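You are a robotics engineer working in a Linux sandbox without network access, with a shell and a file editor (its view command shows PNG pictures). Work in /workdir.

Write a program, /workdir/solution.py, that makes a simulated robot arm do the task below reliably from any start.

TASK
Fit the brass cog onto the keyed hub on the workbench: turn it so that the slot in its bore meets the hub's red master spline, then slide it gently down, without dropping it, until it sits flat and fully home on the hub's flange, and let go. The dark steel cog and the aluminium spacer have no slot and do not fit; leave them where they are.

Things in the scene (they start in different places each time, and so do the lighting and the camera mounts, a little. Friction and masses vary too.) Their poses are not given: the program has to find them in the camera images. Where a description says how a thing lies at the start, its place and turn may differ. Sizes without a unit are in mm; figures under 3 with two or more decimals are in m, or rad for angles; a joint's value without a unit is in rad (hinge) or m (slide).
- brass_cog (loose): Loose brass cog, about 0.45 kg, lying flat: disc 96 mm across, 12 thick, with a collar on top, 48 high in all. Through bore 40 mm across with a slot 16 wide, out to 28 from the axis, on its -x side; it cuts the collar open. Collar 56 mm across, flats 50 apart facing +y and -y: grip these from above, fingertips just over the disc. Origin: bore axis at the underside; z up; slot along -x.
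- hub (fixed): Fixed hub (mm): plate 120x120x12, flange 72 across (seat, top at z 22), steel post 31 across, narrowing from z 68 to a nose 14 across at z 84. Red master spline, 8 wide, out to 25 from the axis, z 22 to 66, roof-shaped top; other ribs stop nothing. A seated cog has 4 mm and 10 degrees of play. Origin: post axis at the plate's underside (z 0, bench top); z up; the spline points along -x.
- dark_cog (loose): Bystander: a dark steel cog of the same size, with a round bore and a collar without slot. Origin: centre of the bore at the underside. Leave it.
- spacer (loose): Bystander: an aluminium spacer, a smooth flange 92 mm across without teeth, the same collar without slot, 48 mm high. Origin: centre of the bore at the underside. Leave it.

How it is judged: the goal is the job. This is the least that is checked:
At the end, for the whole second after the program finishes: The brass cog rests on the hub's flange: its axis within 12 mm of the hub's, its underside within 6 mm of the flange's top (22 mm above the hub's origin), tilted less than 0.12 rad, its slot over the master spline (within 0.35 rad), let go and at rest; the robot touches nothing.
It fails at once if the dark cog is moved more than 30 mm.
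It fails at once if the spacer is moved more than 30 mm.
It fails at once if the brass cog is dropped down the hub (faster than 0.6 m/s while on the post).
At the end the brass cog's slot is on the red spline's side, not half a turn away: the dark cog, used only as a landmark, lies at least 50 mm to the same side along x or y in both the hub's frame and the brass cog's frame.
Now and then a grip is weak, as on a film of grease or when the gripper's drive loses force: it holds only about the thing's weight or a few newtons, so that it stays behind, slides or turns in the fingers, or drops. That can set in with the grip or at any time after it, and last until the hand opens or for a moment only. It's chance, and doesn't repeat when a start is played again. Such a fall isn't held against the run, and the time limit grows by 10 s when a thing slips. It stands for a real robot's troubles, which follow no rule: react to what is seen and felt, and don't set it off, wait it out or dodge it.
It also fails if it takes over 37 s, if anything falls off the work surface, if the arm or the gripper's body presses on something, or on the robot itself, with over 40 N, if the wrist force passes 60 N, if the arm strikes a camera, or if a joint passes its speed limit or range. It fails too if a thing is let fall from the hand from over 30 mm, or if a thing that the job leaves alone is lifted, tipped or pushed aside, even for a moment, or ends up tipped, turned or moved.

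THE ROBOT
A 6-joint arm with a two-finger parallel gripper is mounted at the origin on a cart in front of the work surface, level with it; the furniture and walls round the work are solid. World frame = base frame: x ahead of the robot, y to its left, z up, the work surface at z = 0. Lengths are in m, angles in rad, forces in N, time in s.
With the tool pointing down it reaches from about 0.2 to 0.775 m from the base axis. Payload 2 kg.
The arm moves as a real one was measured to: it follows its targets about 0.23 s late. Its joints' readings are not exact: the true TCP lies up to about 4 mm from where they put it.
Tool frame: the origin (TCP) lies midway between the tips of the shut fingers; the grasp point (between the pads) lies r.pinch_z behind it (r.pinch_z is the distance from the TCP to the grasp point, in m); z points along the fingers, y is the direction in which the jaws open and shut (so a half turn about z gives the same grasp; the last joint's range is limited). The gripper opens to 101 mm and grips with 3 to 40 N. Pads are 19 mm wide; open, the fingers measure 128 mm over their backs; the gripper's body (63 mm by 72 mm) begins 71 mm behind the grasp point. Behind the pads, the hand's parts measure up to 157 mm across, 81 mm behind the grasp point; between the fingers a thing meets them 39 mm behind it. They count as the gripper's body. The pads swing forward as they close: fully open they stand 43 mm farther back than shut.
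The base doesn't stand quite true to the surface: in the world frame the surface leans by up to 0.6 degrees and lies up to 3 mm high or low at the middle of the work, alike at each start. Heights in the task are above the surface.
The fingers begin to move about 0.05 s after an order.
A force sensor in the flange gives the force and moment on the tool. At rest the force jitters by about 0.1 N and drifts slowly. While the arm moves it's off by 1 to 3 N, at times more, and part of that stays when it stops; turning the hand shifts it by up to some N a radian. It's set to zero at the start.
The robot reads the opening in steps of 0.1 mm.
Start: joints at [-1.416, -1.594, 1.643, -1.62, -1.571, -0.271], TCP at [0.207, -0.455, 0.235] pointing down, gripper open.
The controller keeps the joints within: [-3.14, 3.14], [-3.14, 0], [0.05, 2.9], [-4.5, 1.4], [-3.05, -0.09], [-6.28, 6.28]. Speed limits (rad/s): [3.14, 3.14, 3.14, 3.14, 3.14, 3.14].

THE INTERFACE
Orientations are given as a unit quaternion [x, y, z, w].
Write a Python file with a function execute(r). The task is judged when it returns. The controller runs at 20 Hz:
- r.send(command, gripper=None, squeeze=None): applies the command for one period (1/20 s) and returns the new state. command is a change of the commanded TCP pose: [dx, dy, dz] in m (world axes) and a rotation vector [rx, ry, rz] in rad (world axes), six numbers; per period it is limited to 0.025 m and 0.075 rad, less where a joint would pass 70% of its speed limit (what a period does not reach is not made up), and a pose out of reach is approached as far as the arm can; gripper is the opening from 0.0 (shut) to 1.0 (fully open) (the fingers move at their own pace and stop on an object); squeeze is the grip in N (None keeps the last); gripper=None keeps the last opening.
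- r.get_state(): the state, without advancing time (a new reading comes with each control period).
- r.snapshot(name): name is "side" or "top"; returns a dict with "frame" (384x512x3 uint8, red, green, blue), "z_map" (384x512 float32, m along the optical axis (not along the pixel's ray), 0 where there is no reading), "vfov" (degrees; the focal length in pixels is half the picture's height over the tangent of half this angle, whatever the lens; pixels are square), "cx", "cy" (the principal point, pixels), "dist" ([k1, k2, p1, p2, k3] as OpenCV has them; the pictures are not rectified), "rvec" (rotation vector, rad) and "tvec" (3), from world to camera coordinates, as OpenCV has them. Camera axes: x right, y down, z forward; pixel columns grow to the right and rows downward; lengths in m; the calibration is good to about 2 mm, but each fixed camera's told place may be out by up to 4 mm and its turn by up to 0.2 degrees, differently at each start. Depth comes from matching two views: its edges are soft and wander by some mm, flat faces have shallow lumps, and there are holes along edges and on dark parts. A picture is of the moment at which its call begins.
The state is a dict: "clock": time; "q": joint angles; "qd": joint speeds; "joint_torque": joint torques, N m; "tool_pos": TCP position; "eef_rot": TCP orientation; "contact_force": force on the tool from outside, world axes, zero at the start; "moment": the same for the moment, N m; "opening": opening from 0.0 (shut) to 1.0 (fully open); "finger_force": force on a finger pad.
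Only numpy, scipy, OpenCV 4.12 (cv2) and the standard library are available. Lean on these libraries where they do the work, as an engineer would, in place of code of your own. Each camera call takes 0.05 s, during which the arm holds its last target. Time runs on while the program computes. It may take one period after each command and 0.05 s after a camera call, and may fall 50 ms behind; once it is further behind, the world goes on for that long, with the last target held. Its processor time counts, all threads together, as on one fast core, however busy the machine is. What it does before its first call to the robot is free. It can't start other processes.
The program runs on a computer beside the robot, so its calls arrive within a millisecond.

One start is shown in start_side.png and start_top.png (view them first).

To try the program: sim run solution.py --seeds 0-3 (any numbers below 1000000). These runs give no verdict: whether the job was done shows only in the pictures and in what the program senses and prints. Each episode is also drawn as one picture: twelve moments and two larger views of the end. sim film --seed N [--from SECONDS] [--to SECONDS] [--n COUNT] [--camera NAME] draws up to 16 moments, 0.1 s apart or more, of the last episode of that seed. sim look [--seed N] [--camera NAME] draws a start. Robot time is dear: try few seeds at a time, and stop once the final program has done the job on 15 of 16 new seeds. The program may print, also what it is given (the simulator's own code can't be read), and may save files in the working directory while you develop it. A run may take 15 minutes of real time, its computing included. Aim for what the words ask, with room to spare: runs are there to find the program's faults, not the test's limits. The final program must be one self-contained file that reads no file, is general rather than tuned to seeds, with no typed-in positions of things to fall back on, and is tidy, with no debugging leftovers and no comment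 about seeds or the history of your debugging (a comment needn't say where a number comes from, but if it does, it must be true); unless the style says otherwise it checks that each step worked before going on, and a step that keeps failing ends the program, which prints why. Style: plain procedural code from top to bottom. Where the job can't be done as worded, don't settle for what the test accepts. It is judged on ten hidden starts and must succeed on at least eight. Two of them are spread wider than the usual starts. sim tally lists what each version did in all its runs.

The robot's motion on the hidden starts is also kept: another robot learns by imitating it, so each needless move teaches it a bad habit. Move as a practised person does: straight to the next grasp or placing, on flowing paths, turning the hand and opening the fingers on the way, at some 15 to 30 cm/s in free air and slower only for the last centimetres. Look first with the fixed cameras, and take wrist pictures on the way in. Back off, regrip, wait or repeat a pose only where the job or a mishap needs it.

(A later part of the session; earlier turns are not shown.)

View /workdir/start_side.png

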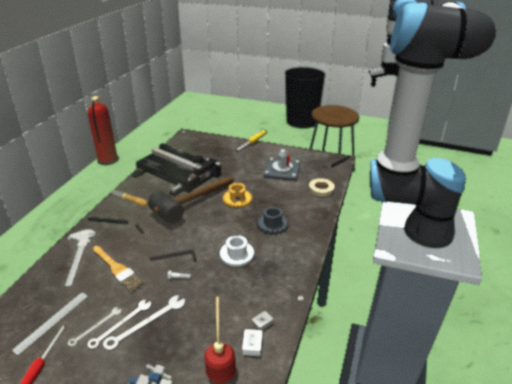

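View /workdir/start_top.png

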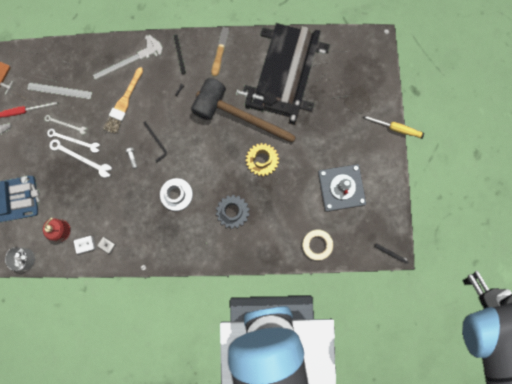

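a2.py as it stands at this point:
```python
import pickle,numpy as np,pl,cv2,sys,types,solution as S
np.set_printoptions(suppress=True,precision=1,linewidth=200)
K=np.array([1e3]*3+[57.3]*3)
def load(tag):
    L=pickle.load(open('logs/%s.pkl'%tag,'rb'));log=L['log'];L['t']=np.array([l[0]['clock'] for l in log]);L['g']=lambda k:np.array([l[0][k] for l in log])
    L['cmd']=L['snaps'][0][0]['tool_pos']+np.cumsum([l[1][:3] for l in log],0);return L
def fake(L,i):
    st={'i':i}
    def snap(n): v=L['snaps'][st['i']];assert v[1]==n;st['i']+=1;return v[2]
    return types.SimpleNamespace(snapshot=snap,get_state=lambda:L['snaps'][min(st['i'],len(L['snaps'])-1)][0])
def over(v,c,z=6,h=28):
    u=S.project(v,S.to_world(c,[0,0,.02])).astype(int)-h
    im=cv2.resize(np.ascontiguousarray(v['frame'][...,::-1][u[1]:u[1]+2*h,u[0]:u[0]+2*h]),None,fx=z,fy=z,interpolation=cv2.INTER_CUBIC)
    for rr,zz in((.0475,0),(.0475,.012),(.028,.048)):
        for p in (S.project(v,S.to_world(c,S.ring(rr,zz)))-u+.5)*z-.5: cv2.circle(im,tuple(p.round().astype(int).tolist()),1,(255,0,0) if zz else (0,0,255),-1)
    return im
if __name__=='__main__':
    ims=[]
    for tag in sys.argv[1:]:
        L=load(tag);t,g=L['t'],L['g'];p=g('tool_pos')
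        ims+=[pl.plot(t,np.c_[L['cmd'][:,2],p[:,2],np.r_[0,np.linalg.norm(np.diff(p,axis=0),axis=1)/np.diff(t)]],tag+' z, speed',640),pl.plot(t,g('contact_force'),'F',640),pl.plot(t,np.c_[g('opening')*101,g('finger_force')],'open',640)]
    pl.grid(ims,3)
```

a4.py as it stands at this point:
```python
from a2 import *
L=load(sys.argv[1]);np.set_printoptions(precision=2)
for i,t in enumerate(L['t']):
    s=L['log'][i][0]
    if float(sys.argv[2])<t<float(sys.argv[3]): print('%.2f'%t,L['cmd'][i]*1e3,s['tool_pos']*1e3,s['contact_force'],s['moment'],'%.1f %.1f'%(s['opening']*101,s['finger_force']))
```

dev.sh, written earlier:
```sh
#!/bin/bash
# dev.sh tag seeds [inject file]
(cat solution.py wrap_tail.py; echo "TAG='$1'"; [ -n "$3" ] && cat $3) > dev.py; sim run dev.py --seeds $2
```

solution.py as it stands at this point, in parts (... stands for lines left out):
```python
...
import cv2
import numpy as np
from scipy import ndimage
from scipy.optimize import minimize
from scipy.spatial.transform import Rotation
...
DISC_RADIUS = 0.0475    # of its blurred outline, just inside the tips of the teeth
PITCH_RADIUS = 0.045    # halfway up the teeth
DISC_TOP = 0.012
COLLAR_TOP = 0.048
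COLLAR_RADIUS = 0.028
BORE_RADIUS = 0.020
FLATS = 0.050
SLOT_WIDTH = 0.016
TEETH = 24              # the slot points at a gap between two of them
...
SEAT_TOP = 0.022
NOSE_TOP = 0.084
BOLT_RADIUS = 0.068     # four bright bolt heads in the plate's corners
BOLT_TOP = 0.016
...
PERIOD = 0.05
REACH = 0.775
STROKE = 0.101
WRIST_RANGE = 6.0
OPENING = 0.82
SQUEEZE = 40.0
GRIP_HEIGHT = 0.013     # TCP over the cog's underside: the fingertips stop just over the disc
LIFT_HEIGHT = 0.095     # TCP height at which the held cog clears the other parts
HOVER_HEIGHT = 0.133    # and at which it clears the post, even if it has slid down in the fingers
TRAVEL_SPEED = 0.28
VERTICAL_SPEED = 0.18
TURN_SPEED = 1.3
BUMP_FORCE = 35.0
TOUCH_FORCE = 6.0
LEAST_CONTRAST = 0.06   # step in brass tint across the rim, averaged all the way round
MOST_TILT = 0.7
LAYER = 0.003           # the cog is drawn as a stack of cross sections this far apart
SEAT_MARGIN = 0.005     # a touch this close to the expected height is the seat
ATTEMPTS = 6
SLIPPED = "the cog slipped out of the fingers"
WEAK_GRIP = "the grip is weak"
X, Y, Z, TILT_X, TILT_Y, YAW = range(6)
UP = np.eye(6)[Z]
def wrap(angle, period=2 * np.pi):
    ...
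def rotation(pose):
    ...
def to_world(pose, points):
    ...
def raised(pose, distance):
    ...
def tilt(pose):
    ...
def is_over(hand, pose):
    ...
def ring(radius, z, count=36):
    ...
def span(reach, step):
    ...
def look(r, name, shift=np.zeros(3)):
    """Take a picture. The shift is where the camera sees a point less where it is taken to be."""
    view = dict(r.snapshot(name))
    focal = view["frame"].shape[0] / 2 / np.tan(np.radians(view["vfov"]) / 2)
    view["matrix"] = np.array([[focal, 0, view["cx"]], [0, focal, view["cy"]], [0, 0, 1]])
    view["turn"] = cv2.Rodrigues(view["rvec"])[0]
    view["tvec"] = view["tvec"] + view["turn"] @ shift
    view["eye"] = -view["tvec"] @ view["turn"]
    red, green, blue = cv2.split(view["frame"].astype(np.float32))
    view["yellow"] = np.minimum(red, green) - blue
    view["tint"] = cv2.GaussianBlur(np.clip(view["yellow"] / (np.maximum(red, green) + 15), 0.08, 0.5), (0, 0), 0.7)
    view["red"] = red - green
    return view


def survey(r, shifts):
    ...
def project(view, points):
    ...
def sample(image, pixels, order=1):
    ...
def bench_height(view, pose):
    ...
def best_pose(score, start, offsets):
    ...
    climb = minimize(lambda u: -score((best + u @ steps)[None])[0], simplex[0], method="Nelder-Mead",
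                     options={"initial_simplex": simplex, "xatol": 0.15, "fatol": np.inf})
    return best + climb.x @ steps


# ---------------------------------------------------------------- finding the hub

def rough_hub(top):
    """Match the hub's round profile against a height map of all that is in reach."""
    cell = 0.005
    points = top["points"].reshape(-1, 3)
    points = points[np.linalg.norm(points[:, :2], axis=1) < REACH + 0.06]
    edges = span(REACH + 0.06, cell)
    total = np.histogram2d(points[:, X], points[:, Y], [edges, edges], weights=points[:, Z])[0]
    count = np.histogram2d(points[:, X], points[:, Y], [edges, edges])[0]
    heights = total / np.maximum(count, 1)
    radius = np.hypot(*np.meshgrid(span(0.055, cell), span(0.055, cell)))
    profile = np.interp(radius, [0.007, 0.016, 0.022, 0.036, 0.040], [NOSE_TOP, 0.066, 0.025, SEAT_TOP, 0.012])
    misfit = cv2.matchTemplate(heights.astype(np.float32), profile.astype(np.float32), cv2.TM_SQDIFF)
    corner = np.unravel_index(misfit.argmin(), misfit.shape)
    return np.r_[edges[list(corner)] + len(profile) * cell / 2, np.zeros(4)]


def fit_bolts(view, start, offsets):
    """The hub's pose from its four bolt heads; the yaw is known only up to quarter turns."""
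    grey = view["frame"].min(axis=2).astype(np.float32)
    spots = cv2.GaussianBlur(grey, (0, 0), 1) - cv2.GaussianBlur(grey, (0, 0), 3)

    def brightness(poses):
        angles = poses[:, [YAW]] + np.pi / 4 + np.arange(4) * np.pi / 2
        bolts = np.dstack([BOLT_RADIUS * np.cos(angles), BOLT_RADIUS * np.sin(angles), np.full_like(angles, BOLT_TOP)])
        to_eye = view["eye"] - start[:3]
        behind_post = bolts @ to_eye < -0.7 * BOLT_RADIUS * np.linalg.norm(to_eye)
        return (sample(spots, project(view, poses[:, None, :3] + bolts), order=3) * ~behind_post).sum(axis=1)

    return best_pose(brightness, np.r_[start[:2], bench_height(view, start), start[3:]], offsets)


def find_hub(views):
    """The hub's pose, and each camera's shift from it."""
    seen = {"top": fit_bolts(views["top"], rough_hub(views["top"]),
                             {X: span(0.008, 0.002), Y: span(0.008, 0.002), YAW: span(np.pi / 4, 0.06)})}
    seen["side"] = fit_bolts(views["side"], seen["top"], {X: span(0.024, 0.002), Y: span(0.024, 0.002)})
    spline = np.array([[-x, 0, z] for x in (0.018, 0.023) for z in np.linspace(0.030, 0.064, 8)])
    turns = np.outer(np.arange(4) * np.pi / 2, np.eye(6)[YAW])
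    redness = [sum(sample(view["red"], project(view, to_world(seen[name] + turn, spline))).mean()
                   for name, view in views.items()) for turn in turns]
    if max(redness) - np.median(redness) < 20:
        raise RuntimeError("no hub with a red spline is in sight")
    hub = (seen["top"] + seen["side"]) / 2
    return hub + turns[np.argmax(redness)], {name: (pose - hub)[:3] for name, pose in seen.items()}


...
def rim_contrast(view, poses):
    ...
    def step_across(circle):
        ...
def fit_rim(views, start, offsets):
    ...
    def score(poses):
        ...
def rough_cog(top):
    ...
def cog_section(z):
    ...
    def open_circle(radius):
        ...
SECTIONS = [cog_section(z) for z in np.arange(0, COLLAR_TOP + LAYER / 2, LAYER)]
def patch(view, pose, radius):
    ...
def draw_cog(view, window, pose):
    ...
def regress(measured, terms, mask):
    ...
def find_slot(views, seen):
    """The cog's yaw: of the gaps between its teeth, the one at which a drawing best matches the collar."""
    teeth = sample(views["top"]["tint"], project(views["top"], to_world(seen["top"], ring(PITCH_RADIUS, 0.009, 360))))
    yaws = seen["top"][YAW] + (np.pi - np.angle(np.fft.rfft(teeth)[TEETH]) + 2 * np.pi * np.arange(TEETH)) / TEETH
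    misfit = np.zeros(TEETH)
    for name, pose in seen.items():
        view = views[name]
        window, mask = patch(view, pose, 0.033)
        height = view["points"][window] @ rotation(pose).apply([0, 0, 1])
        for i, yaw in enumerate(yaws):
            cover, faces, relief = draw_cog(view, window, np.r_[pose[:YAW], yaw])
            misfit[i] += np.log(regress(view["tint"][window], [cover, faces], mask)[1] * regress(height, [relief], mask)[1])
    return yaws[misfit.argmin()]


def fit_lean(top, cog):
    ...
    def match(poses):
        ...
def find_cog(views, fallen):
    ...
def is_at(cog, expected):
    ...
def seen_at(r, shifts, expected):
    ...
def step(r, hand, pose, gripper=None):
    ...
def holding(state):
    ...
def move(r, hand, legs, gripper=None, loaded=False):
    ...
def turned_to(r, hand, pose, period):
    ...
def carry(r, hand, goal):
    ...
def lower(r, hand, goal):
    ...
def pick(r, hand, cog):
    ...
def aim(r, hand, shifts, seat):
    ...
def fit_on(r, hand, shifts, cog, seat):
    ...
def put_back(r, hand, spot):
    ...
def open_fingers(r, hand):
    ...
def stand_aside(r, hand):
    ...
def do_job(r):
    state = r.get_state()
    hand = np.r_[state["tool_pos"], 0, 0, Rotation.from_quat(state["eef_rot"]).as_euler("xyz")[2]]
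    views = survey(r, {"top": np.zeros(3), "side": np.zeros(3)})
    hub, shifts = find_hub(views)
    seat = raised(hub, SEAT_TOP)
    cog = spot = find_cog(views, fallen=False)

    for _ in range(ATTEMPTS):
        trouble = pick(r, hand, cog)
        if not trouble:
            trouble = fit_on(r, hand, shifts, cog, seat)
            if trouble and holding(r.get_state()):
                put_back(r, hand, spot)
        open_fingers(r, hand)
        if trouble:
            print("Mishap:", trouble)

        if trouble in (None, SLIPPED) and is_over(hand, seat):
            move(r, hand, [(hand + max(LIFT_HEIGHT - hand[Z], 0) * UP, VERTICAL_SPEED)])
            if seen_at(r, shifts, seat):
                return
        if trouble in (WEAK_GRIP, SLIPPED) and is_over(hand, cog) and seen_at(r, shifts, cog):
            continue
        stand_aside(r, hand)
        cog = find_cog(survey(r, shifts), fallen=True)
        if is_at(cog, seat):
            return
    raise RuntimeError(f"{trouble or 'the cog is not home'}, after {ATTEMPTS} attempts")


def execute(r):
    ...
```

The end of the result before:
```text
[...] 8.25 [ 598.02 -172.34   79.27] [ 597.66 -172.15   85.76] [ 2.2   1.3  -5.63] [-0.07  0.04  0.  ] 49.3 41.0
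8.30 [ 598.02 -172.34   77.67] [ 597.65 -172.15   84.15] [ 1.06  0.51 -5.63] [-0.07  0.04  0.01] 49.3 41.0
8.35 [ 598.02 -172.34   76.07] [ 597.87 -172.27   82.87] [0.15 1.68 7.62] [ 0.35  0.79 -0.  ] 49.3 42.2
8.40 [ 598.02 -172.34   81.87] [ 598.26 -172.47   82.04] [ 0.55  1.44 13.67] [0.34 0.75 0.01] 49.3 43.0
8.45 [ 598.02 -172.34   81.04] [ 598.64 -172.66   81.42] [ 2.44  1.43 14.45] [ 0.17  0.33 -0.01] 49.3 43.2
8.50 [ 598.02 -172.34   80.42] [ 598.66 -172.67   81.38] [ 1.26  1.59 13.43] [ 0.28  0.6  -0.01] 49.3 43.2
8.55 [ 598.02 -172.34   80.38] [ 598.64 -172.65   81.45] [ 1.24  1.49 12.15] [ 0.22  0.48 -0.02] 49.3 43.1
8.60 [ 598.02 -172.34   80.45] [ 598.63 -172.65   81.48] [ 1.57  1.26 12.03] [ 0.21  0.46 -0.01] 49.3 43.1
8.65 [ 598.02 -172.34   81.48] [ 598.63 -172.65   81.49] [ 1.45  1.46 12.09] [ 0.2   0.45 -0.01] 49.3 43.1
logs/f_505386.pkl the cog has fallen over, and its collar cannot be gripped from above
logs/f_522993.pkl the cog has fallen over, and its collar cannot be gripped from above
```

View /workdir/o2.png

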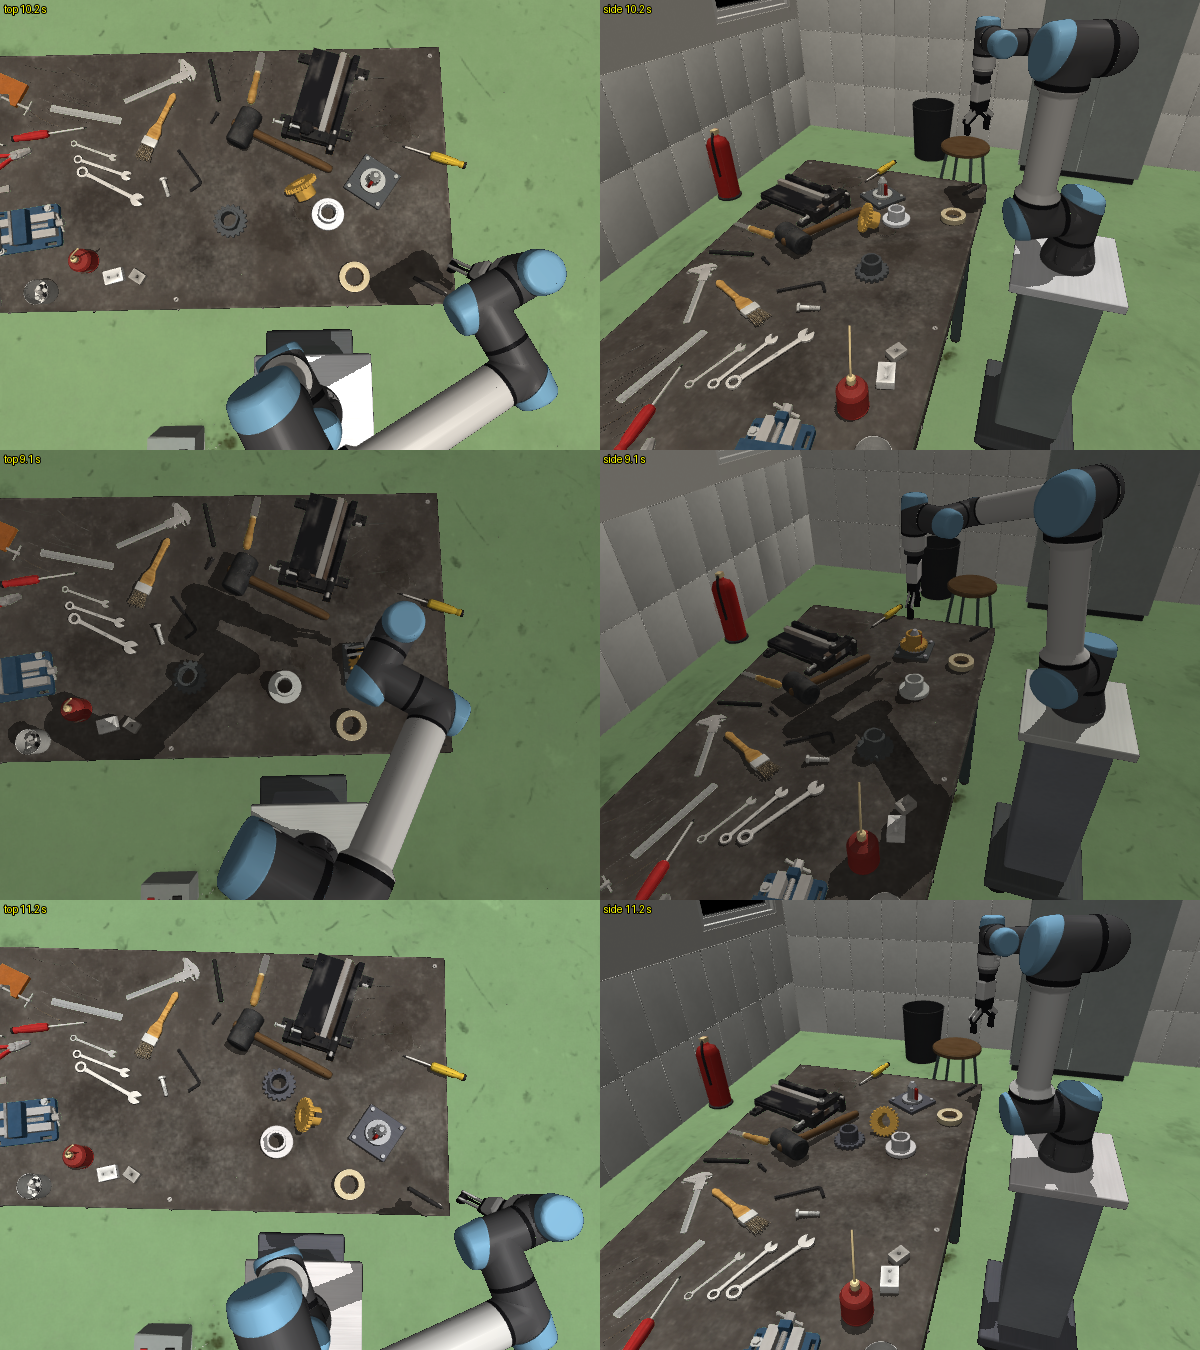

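```bash
cd /workdir; python3 - <<'E'
s=open('solution.py').read()
s=s.replace("    seat = raised(hub, SEAT_TOP)\n","    seat = np.r_[to_world(hub, [-0.001, 0, SEAT_TOP]), hub[3:]]     # there is more play towards the spline\n")
open('solution.py','w').write(s)
E
./dev.sh g 22-33 | grep -v 'drawn\|printed\|find_hub'; sim tally
```

```text
seed 22: ran (10.76 s, 0.11 s of it while the program computed)
  peaks (forces smoothed over 0.04 s; joint_speed as a share of its limit): {'wrist_N': 13.23, 'joint_speed': 0.45}
    0.21 find_cog [526.2 -33.6   3.9   0.    0.   24.8] 
    3.56 pick None 49.3 mm 41 N
    5.36 carry None 
    5.46 aim [ 551.6 -266.5   41.9    0.     0.  -167.9] [-0.8  1.1 15.3]
    8.41 lower -0.8 shift [0. 0.]
    9.46 seen_at True 
    Done: the brass cog is seated on the hub.
    log g_519353
seed 23: ran (12.47 s, 0.12 s of it while the program computed)
  peaks (forces smoothed over 0.04 s; joint_speed as a share of its limit): {'wrist_N': 11.65, 'joint_speed': 0.27}
    0.22 find_cog [542.5 256.4  -3.1   0.    0.   99.7] 
    4.47 pick None 49.4 mm 42 N
    7.22 carry None 
    7.32 aim [ 495.1 -156.1   33.5    0.     0.  -211.1] [ 0.   2.7 12.9]
    10.07 lower 2.3 shift [-0.  0.]
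    11.17 seen_at True 
    Done: the brass cog is seated on the hub.
    log g_495615
seed 24: ran (11.57 s, 0.12 s of it while the program computed)
  peaks (forces smoothed over 0.04 s; joint_speed as a share of its limit): {'wrist_N': 16.05, 'joint_speed': 0.47}
    0.22 find_cog [447.3 123.9   5.3   0.    0.  282.4] 
    3.92 pick None 49.3 mm 40 N
    6.17 carry None 
    6.27 aim [ 610.6 -193.5   43.9    0.     0.     0.5] [ 2.7  0.2 15.1]
    9.22 lower -1.0 shift [0. 0.]
    10.27 seen_at True 
    Done: the brass cog is seated on the hub.
    log g_487503
seed 25: ran (11.37 s, 0.12 s of it while the program computed)
  peaks (forces smoothed over 0.04 s; joint_speed as a share of its limit): {'wrist_N': 15.05, 'joint_speed': 0.37}
    0.22 find_cog [515.3 101.8   1.    0.    0.   52.6] 
    3.92 pick None 49.4 mm 41 N
    6.12 carry None 
    6.22 aim [ 489.5 -239.7   37.8    0.     0.  -190.3] [ 1.7 -0.  13.4]
    8.97 lower 1.6 shift [0. 0.]
    10.07 seen_at True 
    Done: the brass cog is seated on the hub.
    log g_491834
seed 26: ran (12.85 s, 0.1 s of it while the program computed)
  peaks (forces smoothed over 0.04 s; joint_speed as a share of its limit): {'wrist_N': 13.44, 'joint_speed': 0.55}
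    0.20 find_cog [484.3 280.4  -1.8   0.    0.  246.8] 
    4.45 pick None 49.4 mm 42 N
    7.40 carry None 
    7.50 aim [ 521.8 -265.7   38.2    0.     0.    16.9] [ 4.8 -0.2 15.6]
    10.45 lower -0.4 shift [0. 0.]
    11.55 seen_at True 
    Done: the brass cog is seated on the hub.
    log g_502848
seed 27: ran (11.16 s, 0.11 s of it while the program computed)
  peaks (forces smoothed over 0.04 s; joint_speed as a share of its limit): {'wrist_N': 12.55, 'joint_speed': 0.48}
    0.21 find_cog [571.5 -34.4   0.9   0.    0.  263.9] 
    3.66 pick None 49.4 mm 41 N
    5.76 carry None 
    5.86 aim [ 623.4 -205.7   38.4    0.     0.   -14.1] [ 6.4  1.1 13.7]
    8.76 lower -0.2 shift [ 0. -0.]
    9.86 seen_at True 
    Done: the brass cog is seated on the hub.
    log g_492056
seed 28: ran (12.52 s, 0.12 s of it while the program computed)
  peaks (forces smoothed over 0.04 s; joint_speed as a share of its limit): {'wrist_N': 11.22, 'joint_speed': 0.38}
    0.22 find_cog [474.4 261.7  -1.7   0.    0.  257.5] 
    4.42 pick None 49.4 mm 42 N
    7.02 carry None 
    7.12 aim [ 629.8 -158.9   37.5    0.     0.   -37.2] [ 0.5 -2.7 15.1]
    10.12 lower -0.9 shift [0. 0.]
    11.22 seen_at True 
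    Done: the brass cog is seated on the hub.
    log g_499284
seed 29: ran (13.27 s, 0.12 s of it while the program computed)
  peaks (forces smoothed over 0.04 s; joint_speed as a share of its limit): {'wrist_N': 13.23, 'joint_speed': 0.55}
    0.22 find_cog [492.7 328.9   1.2   0.    0.  166.7] 
    4.62 pick None 49.3 mm 42 N
    7.92 carry None 
    8.02 aim [ 509.7 -179.3   40.1    0.     0.   161.5] [ 9.6 -6.2 14.7]
    10.87 lower 0.6 shift [-0.  0.]
    11.97 seen_at True 
    Done: the brass cog is seated on the hub.
    log g_516683
seed 30: ran (11.3 s, 0.1 s of it while the program computed)
  peaks (forces smoothed over 0.04 s; joint_speed as a share of its limit): {'wrist_N': 15.05, 'joint_speed': 0.32}
    0.20 find_cog [495.7 -15.1   1.2   0.    0.  120.2] 
    3.55 pick None 49.4 mm 40 N
    6.05 carry None 
    6.15 aim [ 483.3 -306.3   37.6    0.     0.  -172.6] [ 1.   1.8 11.9]
    8.90 lower 1.5 shift [0. 0.]
    10.00 seen_at True 
    Done: the brass cog is seated on the hub.
    log g_486810
seed 31: ran (12.52 s, 0.12 s of it while the program computed)
  peaks (forces smoothed over 0.04 s; joint_speed as a share of its limit): {'wrist_N': 12.36, 'joint_speed': 0.39}
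    0.22 find_cog [568.9 259.5   5.2   0.    0.   29. ] 
    4.52 pick None 49.1 mm 42 N
    7.17 carry None 
    7.27 aim [ 623.1 -215.2   44.     0.     0.  -182.3] [-1.7  2.9 14.6]
    10.17 lower -0.2 shift [0. 0.]
    11.22 seen_at True 
    Done: the brass cog is seated on the hub.
    log g_501785
seed 32: ran (10.84 s, 0.09 s of it while the program computed)
  peaks (forces smoothed over 0.04 s; joint_speed as a share of its limit): {'wrist_N': 11.24, 'joint_speed': 0.39}
    0.19 find_cog [531.1 -14.2   2.9   0.    0.  305.4] 
    3.59 pick None 49.4 mm 41 N
    5.34 carry None 
    5.44 aim [ 605.8 -210.7   40.7    0.     0.   -14.2] [-0.7 -0.9 14.8]
    8.44 lower -0.9 shift [0. 0.]
    9.54 seen_at True 
    Done: the brass cog is seated on the hub.
    log g_507060
seed 33: ran (13.12 s, 0.12 s of it while the program computed)
  peaks (forces smoothed over 0.04 s; joint_speed as a share of its limit): {'wrist_N': 14.34, 'joint_speed': 0.3}
    0.22 find_cog [401.8 350.2   3.5   0.    0.  305.9] 
    4.62 pick None 49.3 mm 41 N
    7.77 carry None 
    7.87 aim [ 628.1 -217.9   43.3    0.     0.   -19.6] [ 3.8 -0.1 15.7]
    10.77 lower -0.5 shift [0. 0.]
    11.82 seen_at True 
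    Done: the brass cog is seated on the hub.
    log g_524906
12 run
version 1, cap.py: 2 runs, on seeds 0-1; peak wrist force 0 N, highest fall 0 mm, largest shift of a thing to be left alone 0 mm
version 2, cap.py: 10 runs, on seeds 2-11; peak wrist force 0 N, highest fall 0 mm, largest shift of a thing to be left alone 0 mm
version 3, exp1.py: 1 runs, on seeds 0; peak wrist force 26 N, highest fall 0 mm, largest shift of a thing to be left alone 0 mm
version 4, dev.py: 4 runs, on seeds 7-10; peak wrist force 18 N, highest fall 0 mm, largest shift of a thing to be left alone 0 mm
version 5, dev.py: 3 runs, on seeds 11-13; peak wrist force 18 N, highest fall 0 mm, largest shift of a thing to be left alone 0 mm
version 6, dev.py: 1 runs, on seeds 14; peak wrist force 14 N, highest fall 1 mm, largest shift of a thing to be left alone 0 mm
version 7, dev.py: 3 runs, on seeds 15-17; peak wrist force 21 N, highest fall 89 mm, largest shift of a thing to be left alone 1 mm
version 8, dev.py: 1 runs, on seeds 12; peak wrist force 14 N, highest fall 0 mm, largest shift of a thing to be left alone 0 mm
version 9, dev.py: 4 runs, on seeds 18-21; peak wrist force 13 N, highest fall 65 mm, largest shift of a thing to be left alone 0 mm
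version 10, dev.py: 12 runs, on seeds 22-33; peak wrist force 16 N, highest fall 0 mm, largest shift of a thing to be left alone 0 mm
The program as it stands hasn't run.
```

```bash
cd /workdir; cat > t8.py <<'E'
from a2 import *
import glob,inspect
Z0={'top':np.zeros(3),'side':np.zeros(3)}
src=inspect.getsource(S.fit_bolts).replace("    spots = cv2.GaussianBlur(grey, (0, 0), 1) - cv2.GaussianBlur(grey, (0, 0), 3)\n","""    grey = cv2.GaussianBlur(grey, (0, 0), 1.2)
    xx, xy, yy = (cv2.Sobel(grey, -1, 2 - n, n) for n in range(3))
    spots = np.maximum(-(xx + yy) / 2 - np.hypot((xx - yy) / 2, xy), 0)
""");ns=dict(vars(S));exec(src,ns);old=S.fit_bolts;new=ns['fit_bolts']
om=cv2.matchTemplate;mm=[]
def mt(a,b,c):
    e=om(a,b,c);i=np.unravel_index(e.argmin(),e.shape);e2=e.copy();e2[max(i[0]-10,0):i[0]+10,max(i[1]-10,0):i[1]+10]=9;mm[:]=np.sqrt(np.array([e.min(),e2.min()])/b.size)*1e3;return e
cv2.matchTemplate=mt
oi=S.is_at;er=[]
def ia(c,e): er[:]=((c-e)*K)[:5];return oi(c,e)
S.is_at=ia;E=[];ims=[]
for f in sorted(glob.glob('logs/*.pkl')):
    L=load(f[5:-4]);v=S.survey(fake(L,0),Z0);row=[];hs=[]
    ks=[k for t,n,o,k in L['ev'] if n in('seen_at','cog_near')]
    for fb in(old,new):
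        S.fit_bolts=fb;hub,sh=S.find_hub(v);hs.append(np.r_[hub+np.r_[sh['top'],0,0,0],hub[:3]+sh['side']])
        if ks and S.is_over(L['snaps'][ks[-1]-2][0]['tool_pos'],hub): ok=S.seen_at(fake(L,ks[-1]-2),sh,S.raised(hub,.022));row+=list(er)
    if row and ok: E.append(row)
    d=(hs[1]-hs[0])*np.r_[K,K[:3]]
    print(f[5:-4],np.array(mm),d[[0,1,5,6,7]],np.array(row))
    if abs(d[6:8]).max()>1.5:
        v=S.survey(fake(L,0),sh)['side'];z=8;u=S.project(v,S.to_world(hub,[0,0,.03])).astype(int)-[30,22]
        im=cv2.resize(np.ascontiguousarray(v['frame'][...,::-1][u[1]:u[1]+44,u[0]:u[0]+60]),None,fx=z,fy=z,interpolation=cv2.INTER_CUBIC)
        for p in (S.project(v,S.to_world(hub,np.r_[S.ring(.036,.022),S.ring(.068,.016,8)[1::2]]))-u+.5)*z-.5: cv2.circle(im,tuple(p.round().astype(int).tolist()),2,(0,0,255),-1)
        ims.append(im)
print(np.mean(E,0),np.std(E,0),len(ims));pl.grid(ims,4)
E
python3 t8.py
```

```text
a_491326 [ 6.7 16.2] [ 0.1  0.  -0.1 -0.1 -0.2] [ 1.7 -0.4 -2.6  0.5  1.5  1.8 -0.2 -2.2  0.1  1.9]
a_497367 [ 8.  15.7] [ 0.   0.   0.   0.4 -1. ] [ 1.  -0.7 -1.3  0.3 -1.3  0.7 -0.9 -1.9  0.2 -1.1]
a_503765 [10.8 15.6] [0.1 0.1 0.2 0.  0.1] [ 2.  -0.9  0.6  2.5  0.5  2.  -1.3  0.6  2.2  0.6]
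a_505057 [ 8.5 17.1] [-0.2 -0.3  0.   0.2 -0.5] [ 1.5 -2.  -2.2  1.9 -0.7  1.2 -1.6 -2.3  1.8 -1.1]
b_486815 [ 8.3 15.9] [ 0.1 -0.  -0.1 -0.  -0.2] [ 4.2  0.5 -1.8  1.9  0.7  4.3  0.1 -2.1  1.7  0.8]
b_503099 [ 8.2 16.4] [ 0.1  0.  -0.   0.2 -0.3] [ 4.2 -0.2 -1.3  2.8  0.   3.4  1.  -0.6  2.4  0.2]
b_515274 [ 7.8 17. ] [-0.  -0.1  0.  -0.1 -0.1] [-1.4  0.3  0.8  1.2 -0.4 -1.4  0.3  1.   1.1 -0.5]
c_512893 [ 8.  17.4] [ 0.   0.   0.   0.2 -0.5] [ 0.5  0.6  0.1  1.7 -0.2  0.3  0.7 -0.3  1.7  0.2]
d_485561 [ 8.4 19.9] [-0.1  0.  -0.   0.2 -0.5] [ 1.8 -0.4 -0.3  0.4 -0.9  2.  -0.6 -0.6  0.2 -1.3]
d_492695 [ 6.3 16.8] [ 0.  -0.1  0.2  0.3  0. ] [ 2.  -0.6 -0.6  0.2 -1.3  2.  -0.6 -0.6  0.2 -1.3]
d_499057 [ 8.2 16.3] [-0.   0.   0.1  0.  -0.1] []
e_503099 [ 8.2 16.4] [ 0.1  0.  -0.   0.2 -0.3] [ 1.5 -0.7 -1.5  2.5  0.6  1.5 -0.8 -1.6  2.5  0.5]
f_499303 [ 7.5 17. ] [ 0.  -0.   0.   0.1 -0.1] [ 3.1 -1.1 -0.8  3.   2.6  3.1 -1.3 -0.9  3.1  2.3]
f_500891 [ 7.  17.2] [ 0.  -0.   0.   0.2 -0.5] [-1.7  2.2 -2.3  3.1  0.  -1.9  2.2 -2.8  3.3 -0.1]
f_505386 [ 7.1 16.8] [-0.2  0.3 -0.   0.  -0.4] [-1.9  2.2 -2.8  3.3 -0.1 -1.9  2.2 -2.8  3.3 -0.1]
f_522993 [ 6.7 15.7] [ 0.1 -0.   0.1  0.3 -0.3] []
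g_486810 [ 7.3 17.8] [-0.   0.1  0.   0.   0.2] [-1.6  0.8  0.3  0.3  2.3 -1.6  0.7  0.4  0.4  2.3]
g_487503 [11.1 16.2] [ 0.1 -0.1 -0.1  0.1 -0.3] [-1.   0.1 -1.1  2.1  0.6 -1.1  0.4 -1.2  2.2  0.4]
g_491834 [ 7.7 17.5] [ 0.3 -0.  -0.3  0.   0.4] [ 0.4  0.5  0.4  1.9  0.3 -0.   0.5  0.6  2.   0.6]
g_492056 [ 8.9 17.6] [-0.1  0.   0.1 -0.  -0. ] [-0.6 -0.4 -1.3  1.5  0.3 -0.5 -0.6 -1.6  1.4  0.2]
g_495615 [ 8.1 18.5] [ 0.1 -0.   0.  -0.1 -0.5] [ 0.7 -1.8  0.6  2.9  0.1  1.5 -2.1  0.3  2.6 -1. ]
g_499284 [ 9.3 18.3] [-0.1 -0.  -0.2  0.  -0.4] [-0.8  2.5  0.9  1.9  0.2 -0.7  2.4  0.6  2.2  0. ]
g_501785 [12.1 14.2] [ 0.   0.1  0.1  0.3 -0.6] [-0.9  0.5 -0.3  0.3 -0.4 -1.1  0.4 -0.8  0.3 -0.3]
g_502848 [ 8.6 17.8] [-0.  -0.   0.1 -0.1 -0.6] [-1.   0.  -1.6  2.1  0.8 -0.6 -0.6 -2.4  1.7  0.8]
g_507060 [11.6 15.2] [-0.1 -0.   0.   0.3 -0.5] [ 0.3 -0.1 -1.   2.5  0.2  0.3 -0.3 -1.3  2.4 -0. ]
g_516683 [ 8.8 16.1] [-0.2  0.1 -0.1  0.1 -0.1] [ 0.4 -1.2 -1.   2.6  1.6  0.4 -1.1 -1.   2.5  1.5]
g_519353 [10.5 16.6] [ 0.   0.  -0.2  0.1 -0.3] [-0.6 -0.1 -1.4  0.   2.3 -0.7 -0.2 -1.6  0.   2.3]
g_524906 [10.6 15.7] [-0.2 -0.  -0.1  0.1 -0.2] [-0.6  0.7 -1.2  2.1  1.  -0.5  0.9 -1.3  2.4  1.2]
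[ 0.5 -0.  -0.8  1.8  0.5  0.5 -0.1 -1.   1.7  0.4] [1.7 1.  1.  0.9 1.  1.6 1.1 1.1 1.  1.1] 0
Traceback (most recent call last):
  File "/workdir/t8.py", line 29, in <module>
    print(np.mean(E,0),np.std(E,0),len(ims));pl.grid(ims,4)
                                             ~~~~~~~^^^^^^^
  File "/workdir/pl.py", line 11, in grid
    ims=list(ims)+[ims[0]*0+255]*(-len(ims)%c);cv2.imwrite(f,np.vstack([np.hstack(ims[i:i+c]) for i in range(0,len(ims),c)]))
                   ~~~^^^
IndexError: list index out of range
```

```bash
cd /workdir; python3 - <<'E'
s=open('solution.py').read()
a=s.index('def rough_hub');b=s.index('    def brightness')
s=s[:a]+'''def rough_hub(top):
    """Match the hub's round profile against a height map of all that is in reach and has red beside it."""
    cell = 0.005
    edges = span(REACH + 0.06, cell)
    seen = np.isfinite(top["points"][..., Z])
    x, y, z = top["points"][seen].T
    count, total, red = (np.histogram2d(x, y, [edges, edges], weights=weights)[0]
                         for weights in (None, z, (top["red"][seen] > 30) & (z > 0.02)))
    heights = cv2.GaussianBlur(total, (0, 0), 0.8) / np.maximum(cv2.GaussianBlur(count, (0, 0), 0.8), 1e-6)
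    radius = np.hypot(*np.meshgrid(span(0.055, cell), span(0.055, cell)))
    profile = np.interp(radius, [0.007, 0.016, 0.022, 0.036, 0.040], [NOSE_TOP, 0.066, 0.025, SEAT_TOP, 0.012])
    misfit = cv2.matchTemplate(np.float32(heights), np.float32(profile), cv2.TM_SQDIFF)
    misfit[cv2.matchTemplate(np.float32(red), np.float32(radius < 0.035), cv2.TM_CCORR) < 0.5] *= 3
    corner = np.unravel_index(misfit.argmin(), misfit.shape)
    return np.r_[edges[list(corner)] + len(profile) * cell / 2, np.zeros(4)]


def fit_bolts(view, start, offsets):
    """The hub's pose from its four bolt heads; the yaw is known only up to quarter turns."""
    grey = cv2.GaussianBlur(np.float32(view["frame"].min(axis=2)), (0, 0), 1.2)
    xx, xy, yy = (cv2.Sobel(grey, -1, 2 - n, n) for n in range(3))
    spots = np.maximum(-(xx + yy) / 2 - np.hypot((xx - yy) / 2, xy), 0)     # bright dots, but not bright lines
    to_eye = view["eye"] - start[:3]

'''+s[b:]
s=s.replace('''        to_eye = view["eye"] - start[:3]
        behind_post''','''        behind_post''')
open('solution.py','w').write(s)
E
cat > t9.py <<'E'
from a2 import *
import glob,inspect,time
Z0={'top':np.zeros(3),'side':np.zeros(3)}
exec(inspect.getsource(S.rough_hub).replace("    corner =","    e=misfit;i=np.unravel_index(e.argmin(),e.shape);e2=e.copy();e2[max(i[0]-10,0):i[0]+10,max(i[1]-10,0):i[1]+10]=9;print(np.sqrt(np.array([e.min(),e2.min()])/profile.size)*1e3,end=' ')\n    corner ="),vars(S))
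exec(inspect.getsource(S.find_slot).replace("    return yaws","    print('slot %.2f'%(np.sort(misfit)[1]-misfit.min()),end=' ')\n    return yaws"),vars(S))
exec(inspect.getsource(S.find_hub).replace("    if max(red","    print('red %.0f'%(max(redness)-np.sort(redness)[2]),end=' ')\n    if max(red"),vars(S))
for f in sorted(glob.glob('logs/*.pkl')):
    L=load(f[5:-4]);t=time.process_time();v=S.survey(fake(L,0),Z0);hub,sh=S.find_hub(v);c=S.find_cog(v,False);t=time.process_time()-t
    print((S.rough_hub.__name__ and ''),((hub-L['ev'][0][2][0])*K)[[0,1,5]],((c-L['ev'][1][2])*K)[[0,1,5]],'contrast %.2f t %.2f'%(S.rim_contrast(v['top'],S.fit_rim([v['top']],c,{0:S.span(.01,.002),1:S.span(.01,.002)}))[0],t))
E
python3 t9.py
```

```text
[ 6.2 13.7] red 90 slot 0.64  [-0.8  2.8  0.1] [0. 0. 0.] contrast 0.17 t 0.15
[ 6.2 14.5] red 92 slot 1.47  [-0.3  0.4 -0.1] [0. 0. 0.] contrast 0.14 t 0.14
[ 8.1 14.3] red 113 slot 0.50  [-0.5  0.8  0.7] [0. 0. 0.] contrast 0.16 t 0.13
[ 5.8 15.1] red 130 slot 0.65  [ 0.2  0.  -0.5] [0. 0. 0.] contrast 0.15 t 0.13
[ 5.8 13.5] red 100 slot 1.13  [ 0.  -0.1 -0.1] [0. 0. 0.] contrast 0.14 t 0.13
[ 7.1 13.3] red 95 slot 0.81  [ 0.1 -0.2 -0.1] [0. 0. 0.] contrast 0.15 t 0.14
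[ 6.  13.9] red 126 slot 0.69  [-0.1 -0.1  0. ] [0. 0. 0.] contrast 0.13 t 0.13
[ 5.8 14.9] red 105 slot 1.13  [ 0.1 -0.2  0. ] [0. 0. 0.] contrast 0.14 t 0.14
[ 6.2 16.4] red 104 slot 0.96  [ 0.  -0.3 -0.2] [0. 0. 0.] contrast 0.14 t 0.13
[ 5.7 13.6] red 124 slot 0.58  [ 0.1 -0.1  0.2] [0. 0. 0.] contrast 0.17 t 0.13
[ 6.1 14.9] red 98 slot 1.46  [ 0.  -0.   0.1] [0. 0. 0.] contrast 0.15 t 0.13
[ 7.1 13.3] red 95 slot 0.81  [ 0.1 -0.2 -0.1] [0. 0. 0.] contrast 0.15 t 0.13
[ 7.  15.5] red 115 slot 0.71  [-0.  -0.   0.1] [0. 0. 0.] contrast 0.12 t 0.13
[ 5.7 14.3] red 78 slot 1.41  [ 0.1 -0.3  0. ] [0. 0. 0.] contrast 0.14 t 0.14
[ 6.1 14.6] red 82 slot 1.05  [-0.1 -0.1 -0. ] [0. 0. 0.] contrast 0.13 t 0.14
[ 6.5 15.2] red 85 slot 1.16  [ 0.2 -0.1  0.1] [0. 0. 0.] contrast 0.14 t 0.14
[ 5.4 14.9] red 83 slot 1.65  [0.1 0.2 0. ] [0. 0. 0.] contrast 0.13 t 0.13
[10.  14.7] red 118 slot 1.14  [ 0.  -0.1  0.1] [0. 0. 0.] contrast 0.17 t 0.13
[ 5.1 15.5] red 86 slot 1.33  [ 0.2  0.2 -0.3] [0. 0. 0.] contrast 0.13 t 0.14
[ 6.2 14.7] red 108 slot 0.30  [-0.  -0.   0.1] [0. 0. 0.] contrast 0.14 t 0.14
[ 6.6 15.6] red 109 slot 1.74  [ 0.  -0.2 -0. ] [0. 0. 0.] contrast 0.12 t 0.14
[ 6.4 14.6] red 96 slot 0.68  [-0.2 -0.3 -0.3] [0. 0. 0.] contrast 0.14 t 0.14
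[11.  13.7] red 122 slot 1.05  [ 0.2 -0.3  0.1] [0. 0. 0.] contrast 0.15 t 0.14
[ 5.9 14.6] red 93 slot 0.64  [-0.1 -0.3  0.1] [0. 0. 0.] contrast 0.14 t 0.13
[ 9.6 16.7] red 93 slot 1.13  [ 0.1 -0.2  0. ] [0. 0. 0.] contrast 0.15 t 0.13
[ 7.3 13.1] red 121 slot 0.91  [-0.   0.   0.2] [0. 0. 0.] contrast 0.13 t 0.13
[ 7.6 15.5] red 124 slot 0.55  [ 0.  -0.2 -0.2] [0. 0. 0.] contrast 0.17 t 0.13
[ 8.5 13.7] red 107 slot 0.92  [-0.1 -0.   0. ] [0. 0. 0.] contrast 0.14 t 0.13
```

```bash
cd /workdir; python3 - <<'E'
s=open('solution.py').read()
s=s.replace('view["red"] = red - green\n','view["red"] = red - green - abs(green - blue)\n')
s=s.replace('''    x, y, z = top["points"][seen].T
''','''    x, y, z = top["points"][seen].T
    z = z - np.median(z[abs(z) < 0.015])
''').replace('(top["red"][seen] > 30)','(top["red"][seen] > 20)')
open('solution.py','w').write(s)
E
python3 t9.py | cut -c1-70
```

```text
[ 5.3 14.1] red 92 slot 0.64  [-0.8  2.8  0.1] [0. 0. 0.] contrast 0.1
[ 6.6 14.4] red 102 slot 1.47  [-0.3  0.4 -0.1] [0. 0. 0.] contrast 0.
[ 5.3 14.7] red 111 slot 0.50  [-0.5  0.8  0.7] [0. 0. 0.] contrast 0.
[ 5.5 15.1] red 126 slot 0.65  [ 0.2  0.  -0.5] [0. 0. 0.] contrast 0.
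[ 5.1 14. ] red 106 slot 1.13  [ 0.  -0.1 -0.1] [0. 0. 0.] contrast 0.
[ 6.1 13.9] red 94 slot 0.81  [ 0.1 -0.2 -0.1] [0. 0. 0.] contrast 0.1
[ 5.7 14. ] red 130 slot 0.69  [-0.1 -0.1  0. ] [0. 0. 0.] contrast 0.
[ 5.8 14.9] red 105 slot 1.13  [ 0.1 -0.2  0. ] [0. 0. 0.] contrast 0.
[ 6.  14.5] red 106 slot 0.96  [ 0.  -0.4 -0. ] [0. 0. 0.] contrast 0.
[ 5.1 14.2] red 128 slot 0.58  [ 0.1 -0.1  0.2] [0. 0. 0.] contrast 0.
[ 6.1 14.7] red 97 slot 1.46  [ 0.  -0.   0.1] [0. 0. 0.] contrast 0.1
[ 6.1 13.9] red 94 slot 0.81  [ 0.1 -0.2 -0.1] [0. 0. 0.] contrast 0.1
[ 5.3 15.8] red 117 slot 0.71  [-0.  -0.   0.1] [0. 0. 0.] contrast 0.
[ 5.9 14.4] red 79 slot 1.41  [ 0.1 -0.3  0. ] [0. 0. 0.] contrast 0.1
[ 6.1 14.6] red 85 slot 1.05  [-0.1 -0.1 -0. ] [0. 0. 0.] contrast 0.1
[ 5.8 14.9] red 87 slot 1.16  [ 0.2 -0.1  0.1] [0. 0. 0.] contrast 0.1
[ 5.8 14.6] red 69 slot 1.65  [0.1 0.2 0. ] [0. 0. 0.] contrast 0.13 t
[ 6.  14.6] red 117 slot 1.14  [ 0.  -0.1  0.1] [0. 0. 0.] contrast 0.
[ 5.1 15.3] red 82 slot 1.33  [ 0.2  0.2 -0.3] [0. 0. 0.] contrast 0.1
[ 5.5 15.2] red 107 slot 0.30  [-0.  -0.   0.1] [0. 0. 0.] contrast 0.
[ 5.9 14.6] red 109 slot 1.74  [ 0.  -0.2 -0. ] [0. 0. 0.] contrast 0.
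[ 5.6 14. ] red 97 slot 0.68  [-0.2 -0.3 -0.3] [0. 0. 0.] contrast 0.1
[ 5.2 14.4] red 121 slot 1.05  [ 0.2 -0.3  0.1] [0. 0. 0.] contrast 0.
[ 5.3 13.9] red 93 slot 0.64  [-0.1 -0.3  0.1] [0. 0. 0.] contrast 0.1
[ 5.  15.1] red 92 slot 1.13  [ 0.1 -0.2  0. ] [0. 0. 0.] contrast 0.1
[ 6.2 13.5] red 117 slot 0.91  [-0.   0.   0.2] [0. 0. 0.] contrast 0.
[ 5.3 15.5] red 121 slot 0.55  [ 0.  -0.2 -0.2] [0. 0. 0.] contrast 0.
[ 5.3 14.4] red 106 slot 0.92  [-0.1 -0.   0. ] [0. 0. 0.] contrast 0.
```

```bash
cd /workdir; (cat inj_drop.py; echo "FR=[.56]")>i.py; ./dev.sh h 15 i.py | grep -v 'printed\|find_hub'
cat > i.py <<'E'
def inject(s,c,g,q,mem):
    if 't0' not in mem and mem.get('in')=='carry' and s['tool_pos'][2]>.06: mem['t0']=s['clock'];print('WEAK',s['clock'])
    if 't0' in mem and not mem.get('done'):
        if g: mem['done']=1
        else: q=3.
    return c,g,q
E
./dev.sh i 27-29 i.py | grep -v 'printed\|find_hub'
cat > i.py <<'E'
_fc=find_cog
def find_cog(v,fallen): return _fc(v,fallen)+[0,0,0,0,0,0 if fallen else np.pi]
E
./dev.sh j 26 i.py | grep -v 'printed\|find_hub'
```

```text
seed 15: ran (18.53 s, 0.28 s of it while the program computed)
  peaks (forces smoothed over 0.04 s; joint_speed as a share of its limit): {'wrist_N': 10.93, 'joint_speed': 0.3}
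    0.23 find_cog [609.3 202.4   1.2   0.    0.   91. ] 
    4.42 pick None 49.3 mm 42 N
    DROP 0.56 6.325 [615.2 -25.  116.3]
    6.62 carry the cog slipped out of the fingers 
    Mishap: the cog slipped out of the fingers
    8.68 stand_aside None 
    8.93 find_cog [604.2 -71.4   8.   -7.6  -2.2 724.6] 
    11.73 pick None 49.4 mm 39 N
    13.23 carry None 
    13.33 aim [ 621.1 -195.    38.7    0.     0.  -216.4] [ 2.3  0.2 13.4]
    16.13 lower 1.1 shift [ 0. -0.]
    17.23 seen_at True 
    Done: the brass cog is seated on the hub.
    log h_499057
seed 15 drawn, picture: /workdir/pics/film_42_15.png
1 run
seed 27: ran (11.17 s, 0.12 s of it while the program computed)
  peaks (forces smoothed over 0.04 s; joint_speed as a share of its limit): {'wrist_N': 12.54, 'joint_speed': 0.48}
    0.23 find_cog [571.5 -34.4   0.9   0.    0.  263.9] 
    3.67 pick None 49.4 mm 41 N
    WEAK 4.425
    5.78 carry None 
    5.88 aim [ 623.5 -205.5   38.5    0.     0.   -14. ] [ 6.6  1.3 13.8]
    8.78 lower -0.1 shift [-0. -0.]
    9.88 seen_at True 
    Done: the brass cog is seated on the hub.
    log i_492056
seed 28: ran (12.57 s, 0.12 s of it while the program computed)
  peaks (forces smoothed over 0.04 s; joint_speed as a share of its limit): {'wrist_N': 11.22, 'joint_speed': 0.38}
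    0.23 find_cog [474.4 261.7  -1.7   0.    0.  257.5] 
    4.42 pick None 49.4 mm 42 N
    WEAK 5.175
    7.03 carry None 
    7.12 aim [ 629.3 -159.    38.5    0.     0.   -37.5] [ 0.2 -2.5 16.1]
    10.18 lower -1.5 shift [0. 0.]
    11.28 seen_at True 
    Done: the brass cog is seated on the hub.
    log i_499284
seed 29: ran (13.22 s, 0.12 s of it while the program computed)
  peaks (forces smoothed over 0.04 s; joint_speed as a share of its limit): {'wrist_N': 14.59, 'joint_speed': 0.55}
    0.23 find_cog [492.7 328.9   1.2   0.    0.  166.7] 
    4.62 pick None 49.3 mm 42 N
    WEAK 5.375
    7.92 carry None 
    8.03 aim [ 509.6 -179.1   40.6    0.     0.   161.6] [ 9.5 -6.  15.3]
    10.88 lower 0.6 shift [0. 0.]
    11.93 seen_at True 
    Done: the brass cog is seated on the hub.
    log i_516683
seed 27 drawn, picture: /workdir/pics/film_45_27.png
seed 28 drawn, picture: /workdir/pics/film_45_28.png
seed 29 drawn, picture: /workdir/pics/film_45_29.png
3 run
seed 26: ran (32.57 s, 0.28 s of it while the program computed)
  peaks (forces smoothed over 0.04 s; joint_speed as a share of its limit): {'wrist_N': 22.5, 'joint_speed': 0.34}
    0.21 find_cog [484.3 280.4  -1.8   0.    0.  426.8] 
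    4.46 pick None 49.4 mm 42 N
    7.41 carry None 
    7.51 aim [ 520.  -266.    38.5    0.     0.  -163. ] [ 3.1 -0.3 15.8]
    9.11 lower 41.1 shift [-2.   2.6]
    9.21 aim [ 519.9 -265.3   39.3    0.     0.  -163. ] [ 3.   0.4 16.7]
    10.66 lower 40.3 shift [-1.9  2.7]
    10.76 aim [ 519.7 -265.4   39.3    0.     0.  -163. ] [ 2.8  0.3 16.6]
    12.21 lower 40.3 shift [-1.7  2.8]
    12.31 aim [ 519.9 -265.4   39.1    0.     0.  -163. ] [ 3.   0.3 16.5]
    18.66 lower 1.1 shift [0. 0.]
    18.66 put_back None 
    Mishap: the cog does not go down the post
    21.06 stand_aside None 
    21.32 find_cog [481.3 281.5  -1.6   0.    0.  196.9] 
    23.82 pick None 49.4 mm 42 N
    27.23 carry None 
    27.32 aim [ 524.7 -265.5   41.4    0.     0.  -343. ] [ 7.8  0.2 18.8]
    30.23 lower -0.3 shift [ 0. -0.]
    31.27 seen_at True 
    Done: the brass cog is seated on the hub.
    log j_502848
seed 26 drawn, picture: /workdir/pics/film_46_26.png
1 run
```

```bash
cd /workdir; python3 a4.py i_492056 4.3 4.8; python3 a4.py i_492056 8.4 9.1; python3 a4.py a_505057 6.2 6.8;  python3 a4.py b_515274 8.2 8.6
```

```text
4.33 [572.46 -37.98  82.55] [571.52 -34.62  48.21] [-1.74  0.28 -3.44] [-0.01  0.02  0.  ] 49.4 40.5
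4.38 [573.32 -41.22  88.54] [571.74 -35.02  55.83] [-0.91  1.06 -4.32] [ 0.01  0.01 -0.  ] 49.4 40.5
4.42 [574.52 -45.77  93.31] [572.06 -35.88  63.39] [-0.64  0.56 -4.58] [ 0.04  0.03 -0.01] 49.4 40.5
4.47 [576.04 -51.53  96.95] [572.53 -37.37  70.59] [ 0.97 -0.25 -8.1 ] [ 0.   -0.25 -0.01] 49.8 5.7
4.53 [577.81 -58.27  99.67] [573.16 -39.69  77.15] [-1.39  0.12 -2.66] [ 0.08  0.03 -0.01] 50.0 6.2
4.58 [579.77 -65.67 101.79] [574.04 -42.94  82.94] [-1.56  1.13 -1.78] [ 0.1   0.04 -0.  ] 50.0 6.2
4.62 [581.8 -73.4 103.6] [575.16 -47.15  87.9 ] [-0.59  0.05 -3.8 ] [ 0.09  0.03 -0.02] 50.0 6.2
4.67 [583.87 -81.22 105.32] [576.5  -52.25  92.04] [ 0.28 -0.76 -4.02] [ 0.05  0.03 -0.01] 50.0 6.2
4.72 [585.93 -89.04 107.04] [578.03 -58.13  95.49] [-0.51 -0.29 -4.5 ] [ 0.06  0.03 -0.01] 50.0 6.2
4.78 [587.99 -96.86 108.77] [579.73 -64.59  98.4 ] [-0.52  0.15 -4.86] [ 0.04  0.   -0.01] 50.0 6.2
8.43 [ 623.54 -205.54   39.39] [ 623.26 -205.38   42.16] [-0.08  1.42 -3.07] [ 0.04 -0.02  0.02] 50.0 6.2
8.47 [ 623.54 -205.54   38.89] [ 623.26 -205.38   41.34] [ 0.29  1.83 -3.84] [ 0.05 -0.03  0.  ] 50.0 6.2
8.53 [ 623.54 -205.54   38.39] [ 623.27 -205.39   40.62] [ 0.02  1.5  -3.75] [ 0.05 -0.01  0.01] 50.0 6.2
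8.57 [ 623.54 -205.54   37.89] [ 623.26 -205.39   39.96] [-0.45  1.66 -4.08] [ 0.04 -0.02  0.02] 50.0 6.2
8.62 [ 623.54 -205.54   37.39] [ 623.27 -205.39   39.36] [-0.32  1.46 -3.57] [0.05 0.01 0.02] 50.0 6.2
8.68 [ 623.54 -205.54   36.89] [ 623.27 -205.39   38.8 ] [ 0.15  1.27 -3.67] [ 0.04 -0.01 -0.  ] 50.0 6.2
8.72 [ 623.54 -205.54   36.39] [ 623.36 -205.43   38.4 ] [-1.45  2.83  3.23] [ 0.15  0.42 -0.03] 50.1 4.7
8.78 [ 623.54 -205.54   38.4 ] [ 623.58 -205.55   38.28] [-1.4   3.24  5.13] [ 0.29  0.43 -0.02] 50.1 4.4
8.82 [ 623.54 -205.54   38.4 ] [ 623.89 -205.71   38.49] [-1.98  3.04  9.85] [0.34 0.68 0.01] 49.3 43.2
8.88 [ 623.54 -205.54   38.4 ] [ 623.62 -205.57   38.04] [-0.39  2.12 -0.2 ] [0.09 0.04 0.01] 54.4 0.0
8.93 [ 623.54 -205.54   38.4 ] [ 623.52 -205.53   37.94] [-0.37  2.07  0.04] [0.09 0.02 0.02] 60.7 0.0
8.97 [ 623.54 -205.54   38.5 ] [ 623.53 -205.54   38.03] [-0.59  2.13  0.19] [0.08 0.02 0.02] 67.1 0.0
9.03 [ 623.54 -205.54   38.98] [ 623.54 -205.54   38.14] [-0.38  2.02 -0.02] [0.08 0.03 0.01] 73.4 0.0
9.07 [ 623.54 -205.54   40.2 ] [ 623.53 -205.54   38.26] [-0.3   2.13  0.37] [0.08 0.01 0.01] 79.8 0.0
6.23 [ 533.91 -211.65  133.  ] [ 532.82 -191.65  132.57] [ 4.28  1.42 -4.23] [-0.12 -0.06 -0.05] 49.1 40.7
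6.28 [ 533.96 -212.57  133.  ] [ 533.07 -197.02  132.55] [ 4.64  0.31 -5.42] [-0.14 -0.03 -0.05] 49.1 40.7
6.33 [ 533.98 -212.9   133.  ] [ 533.26 -201.42  132.59] [ 6.49  2.22 -4.76] [-0.14 -0.05 -0.05] 49.1 40.7
6.38 [ 533.98 -212.97  133.  ] [ 533.4  -204.83  132.54] [ 5.58  1.23 -4.94] [-0.14 -0.03 -0.05] 49.1 40.7
6.53 [ 536.98 -210.49  128.  ] [ 533.68 -210.42  132.56] [ 4.55  0.46 -3.45] [-0.07  0.05 -0.05] 49.1 38.5
6.58 [ 539.91 -209.25  123.18] [ 533.84 -211.07  132.21] [ 4.66  1.37 -4.65] [-0.03  0.21 -0.04] 48.7 50.7
6.63 [ 541.37 -208.63  119.02] [ 534.69 -211.12  131.12] [ 4.93  1.29 -4.06] [-0.1   0.03 -0.04] 48.7 50.7
6.68 [ 542.1  -208.32  115.42] [ 535.96 -210.78  129.03] [ 5.19  1.38 -5.5 ] [-0.03 -0.01 -0.06] 48.7 50.7
6.73 [ 542.46 -208.16  112.32] [ 537.35 -210.21  126.23] [ 5.74  0.97 -4.5 ] [ 0.01 -0.05 -0.03] 48.7 50.7
6.78 [ 542.65 -208.08  109.63] [ 538.63 -209.64  123.09] [ 5.03  1.45 -3.96] [ 0.   -0.06 -0.02] 48.7 50.8
8.21 [ 507.83 -263.66   92.5 ] [ 507.59 -263.53   99.85] [ 0.82 -0.3  -5.15] [-0.02 -0.03 -0.  ] 49.3 40.9
8.26 [ 507.83 -263.66   90.9 ] [ 507.58 -263.5    97.99] [ 0.54 -0.45 -5.25] [-0.02 -0.02 -0.01] 49.3 40.9
8.31 [ 507.83 -263.66   89.3 ] [ 507.6  -263.5    96.26] [ 1.4  -0.3  -5.23] [-0.04 -0.04 -0.02] 49.3 40.9
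8.36 [ 507.83 -263.66   87.7 ] [ 507.6  -263.49   94.56] [ 0.51 -0.95 -3.72] [-0.09 -0.04 -0.  ] 49.3 40.4
8.41 [ 507.83 -263.66   86.1 ] [ 507.64 -263.6    92.92] [ 2.42 -2.9  -2.46] [-0.96 -0.41  0.  ] 49.0 49.1
8.46 [ 507.88 -263.73   84.5 ] [ 507.71 -263.99   91.48] [ 0.88 -4.49 -1.72] [-1.59 -0.19  0.  ] 49.0 49.1
8.51 [ 507.92 -263.88   82.9 ] [ 507.85 -264.38   90.13] [ 1.83 -6.33 -0.8 ] [-2.27 -0.33 -0.01] 49.0 49.3
8.56 [ 507.98 -264.11   81.3 ] [ 508.01 -264.78   88.79] [ 2.3  -9.15 -1.47] [-3.   -0.78  0.01] 49.0 49.3
```

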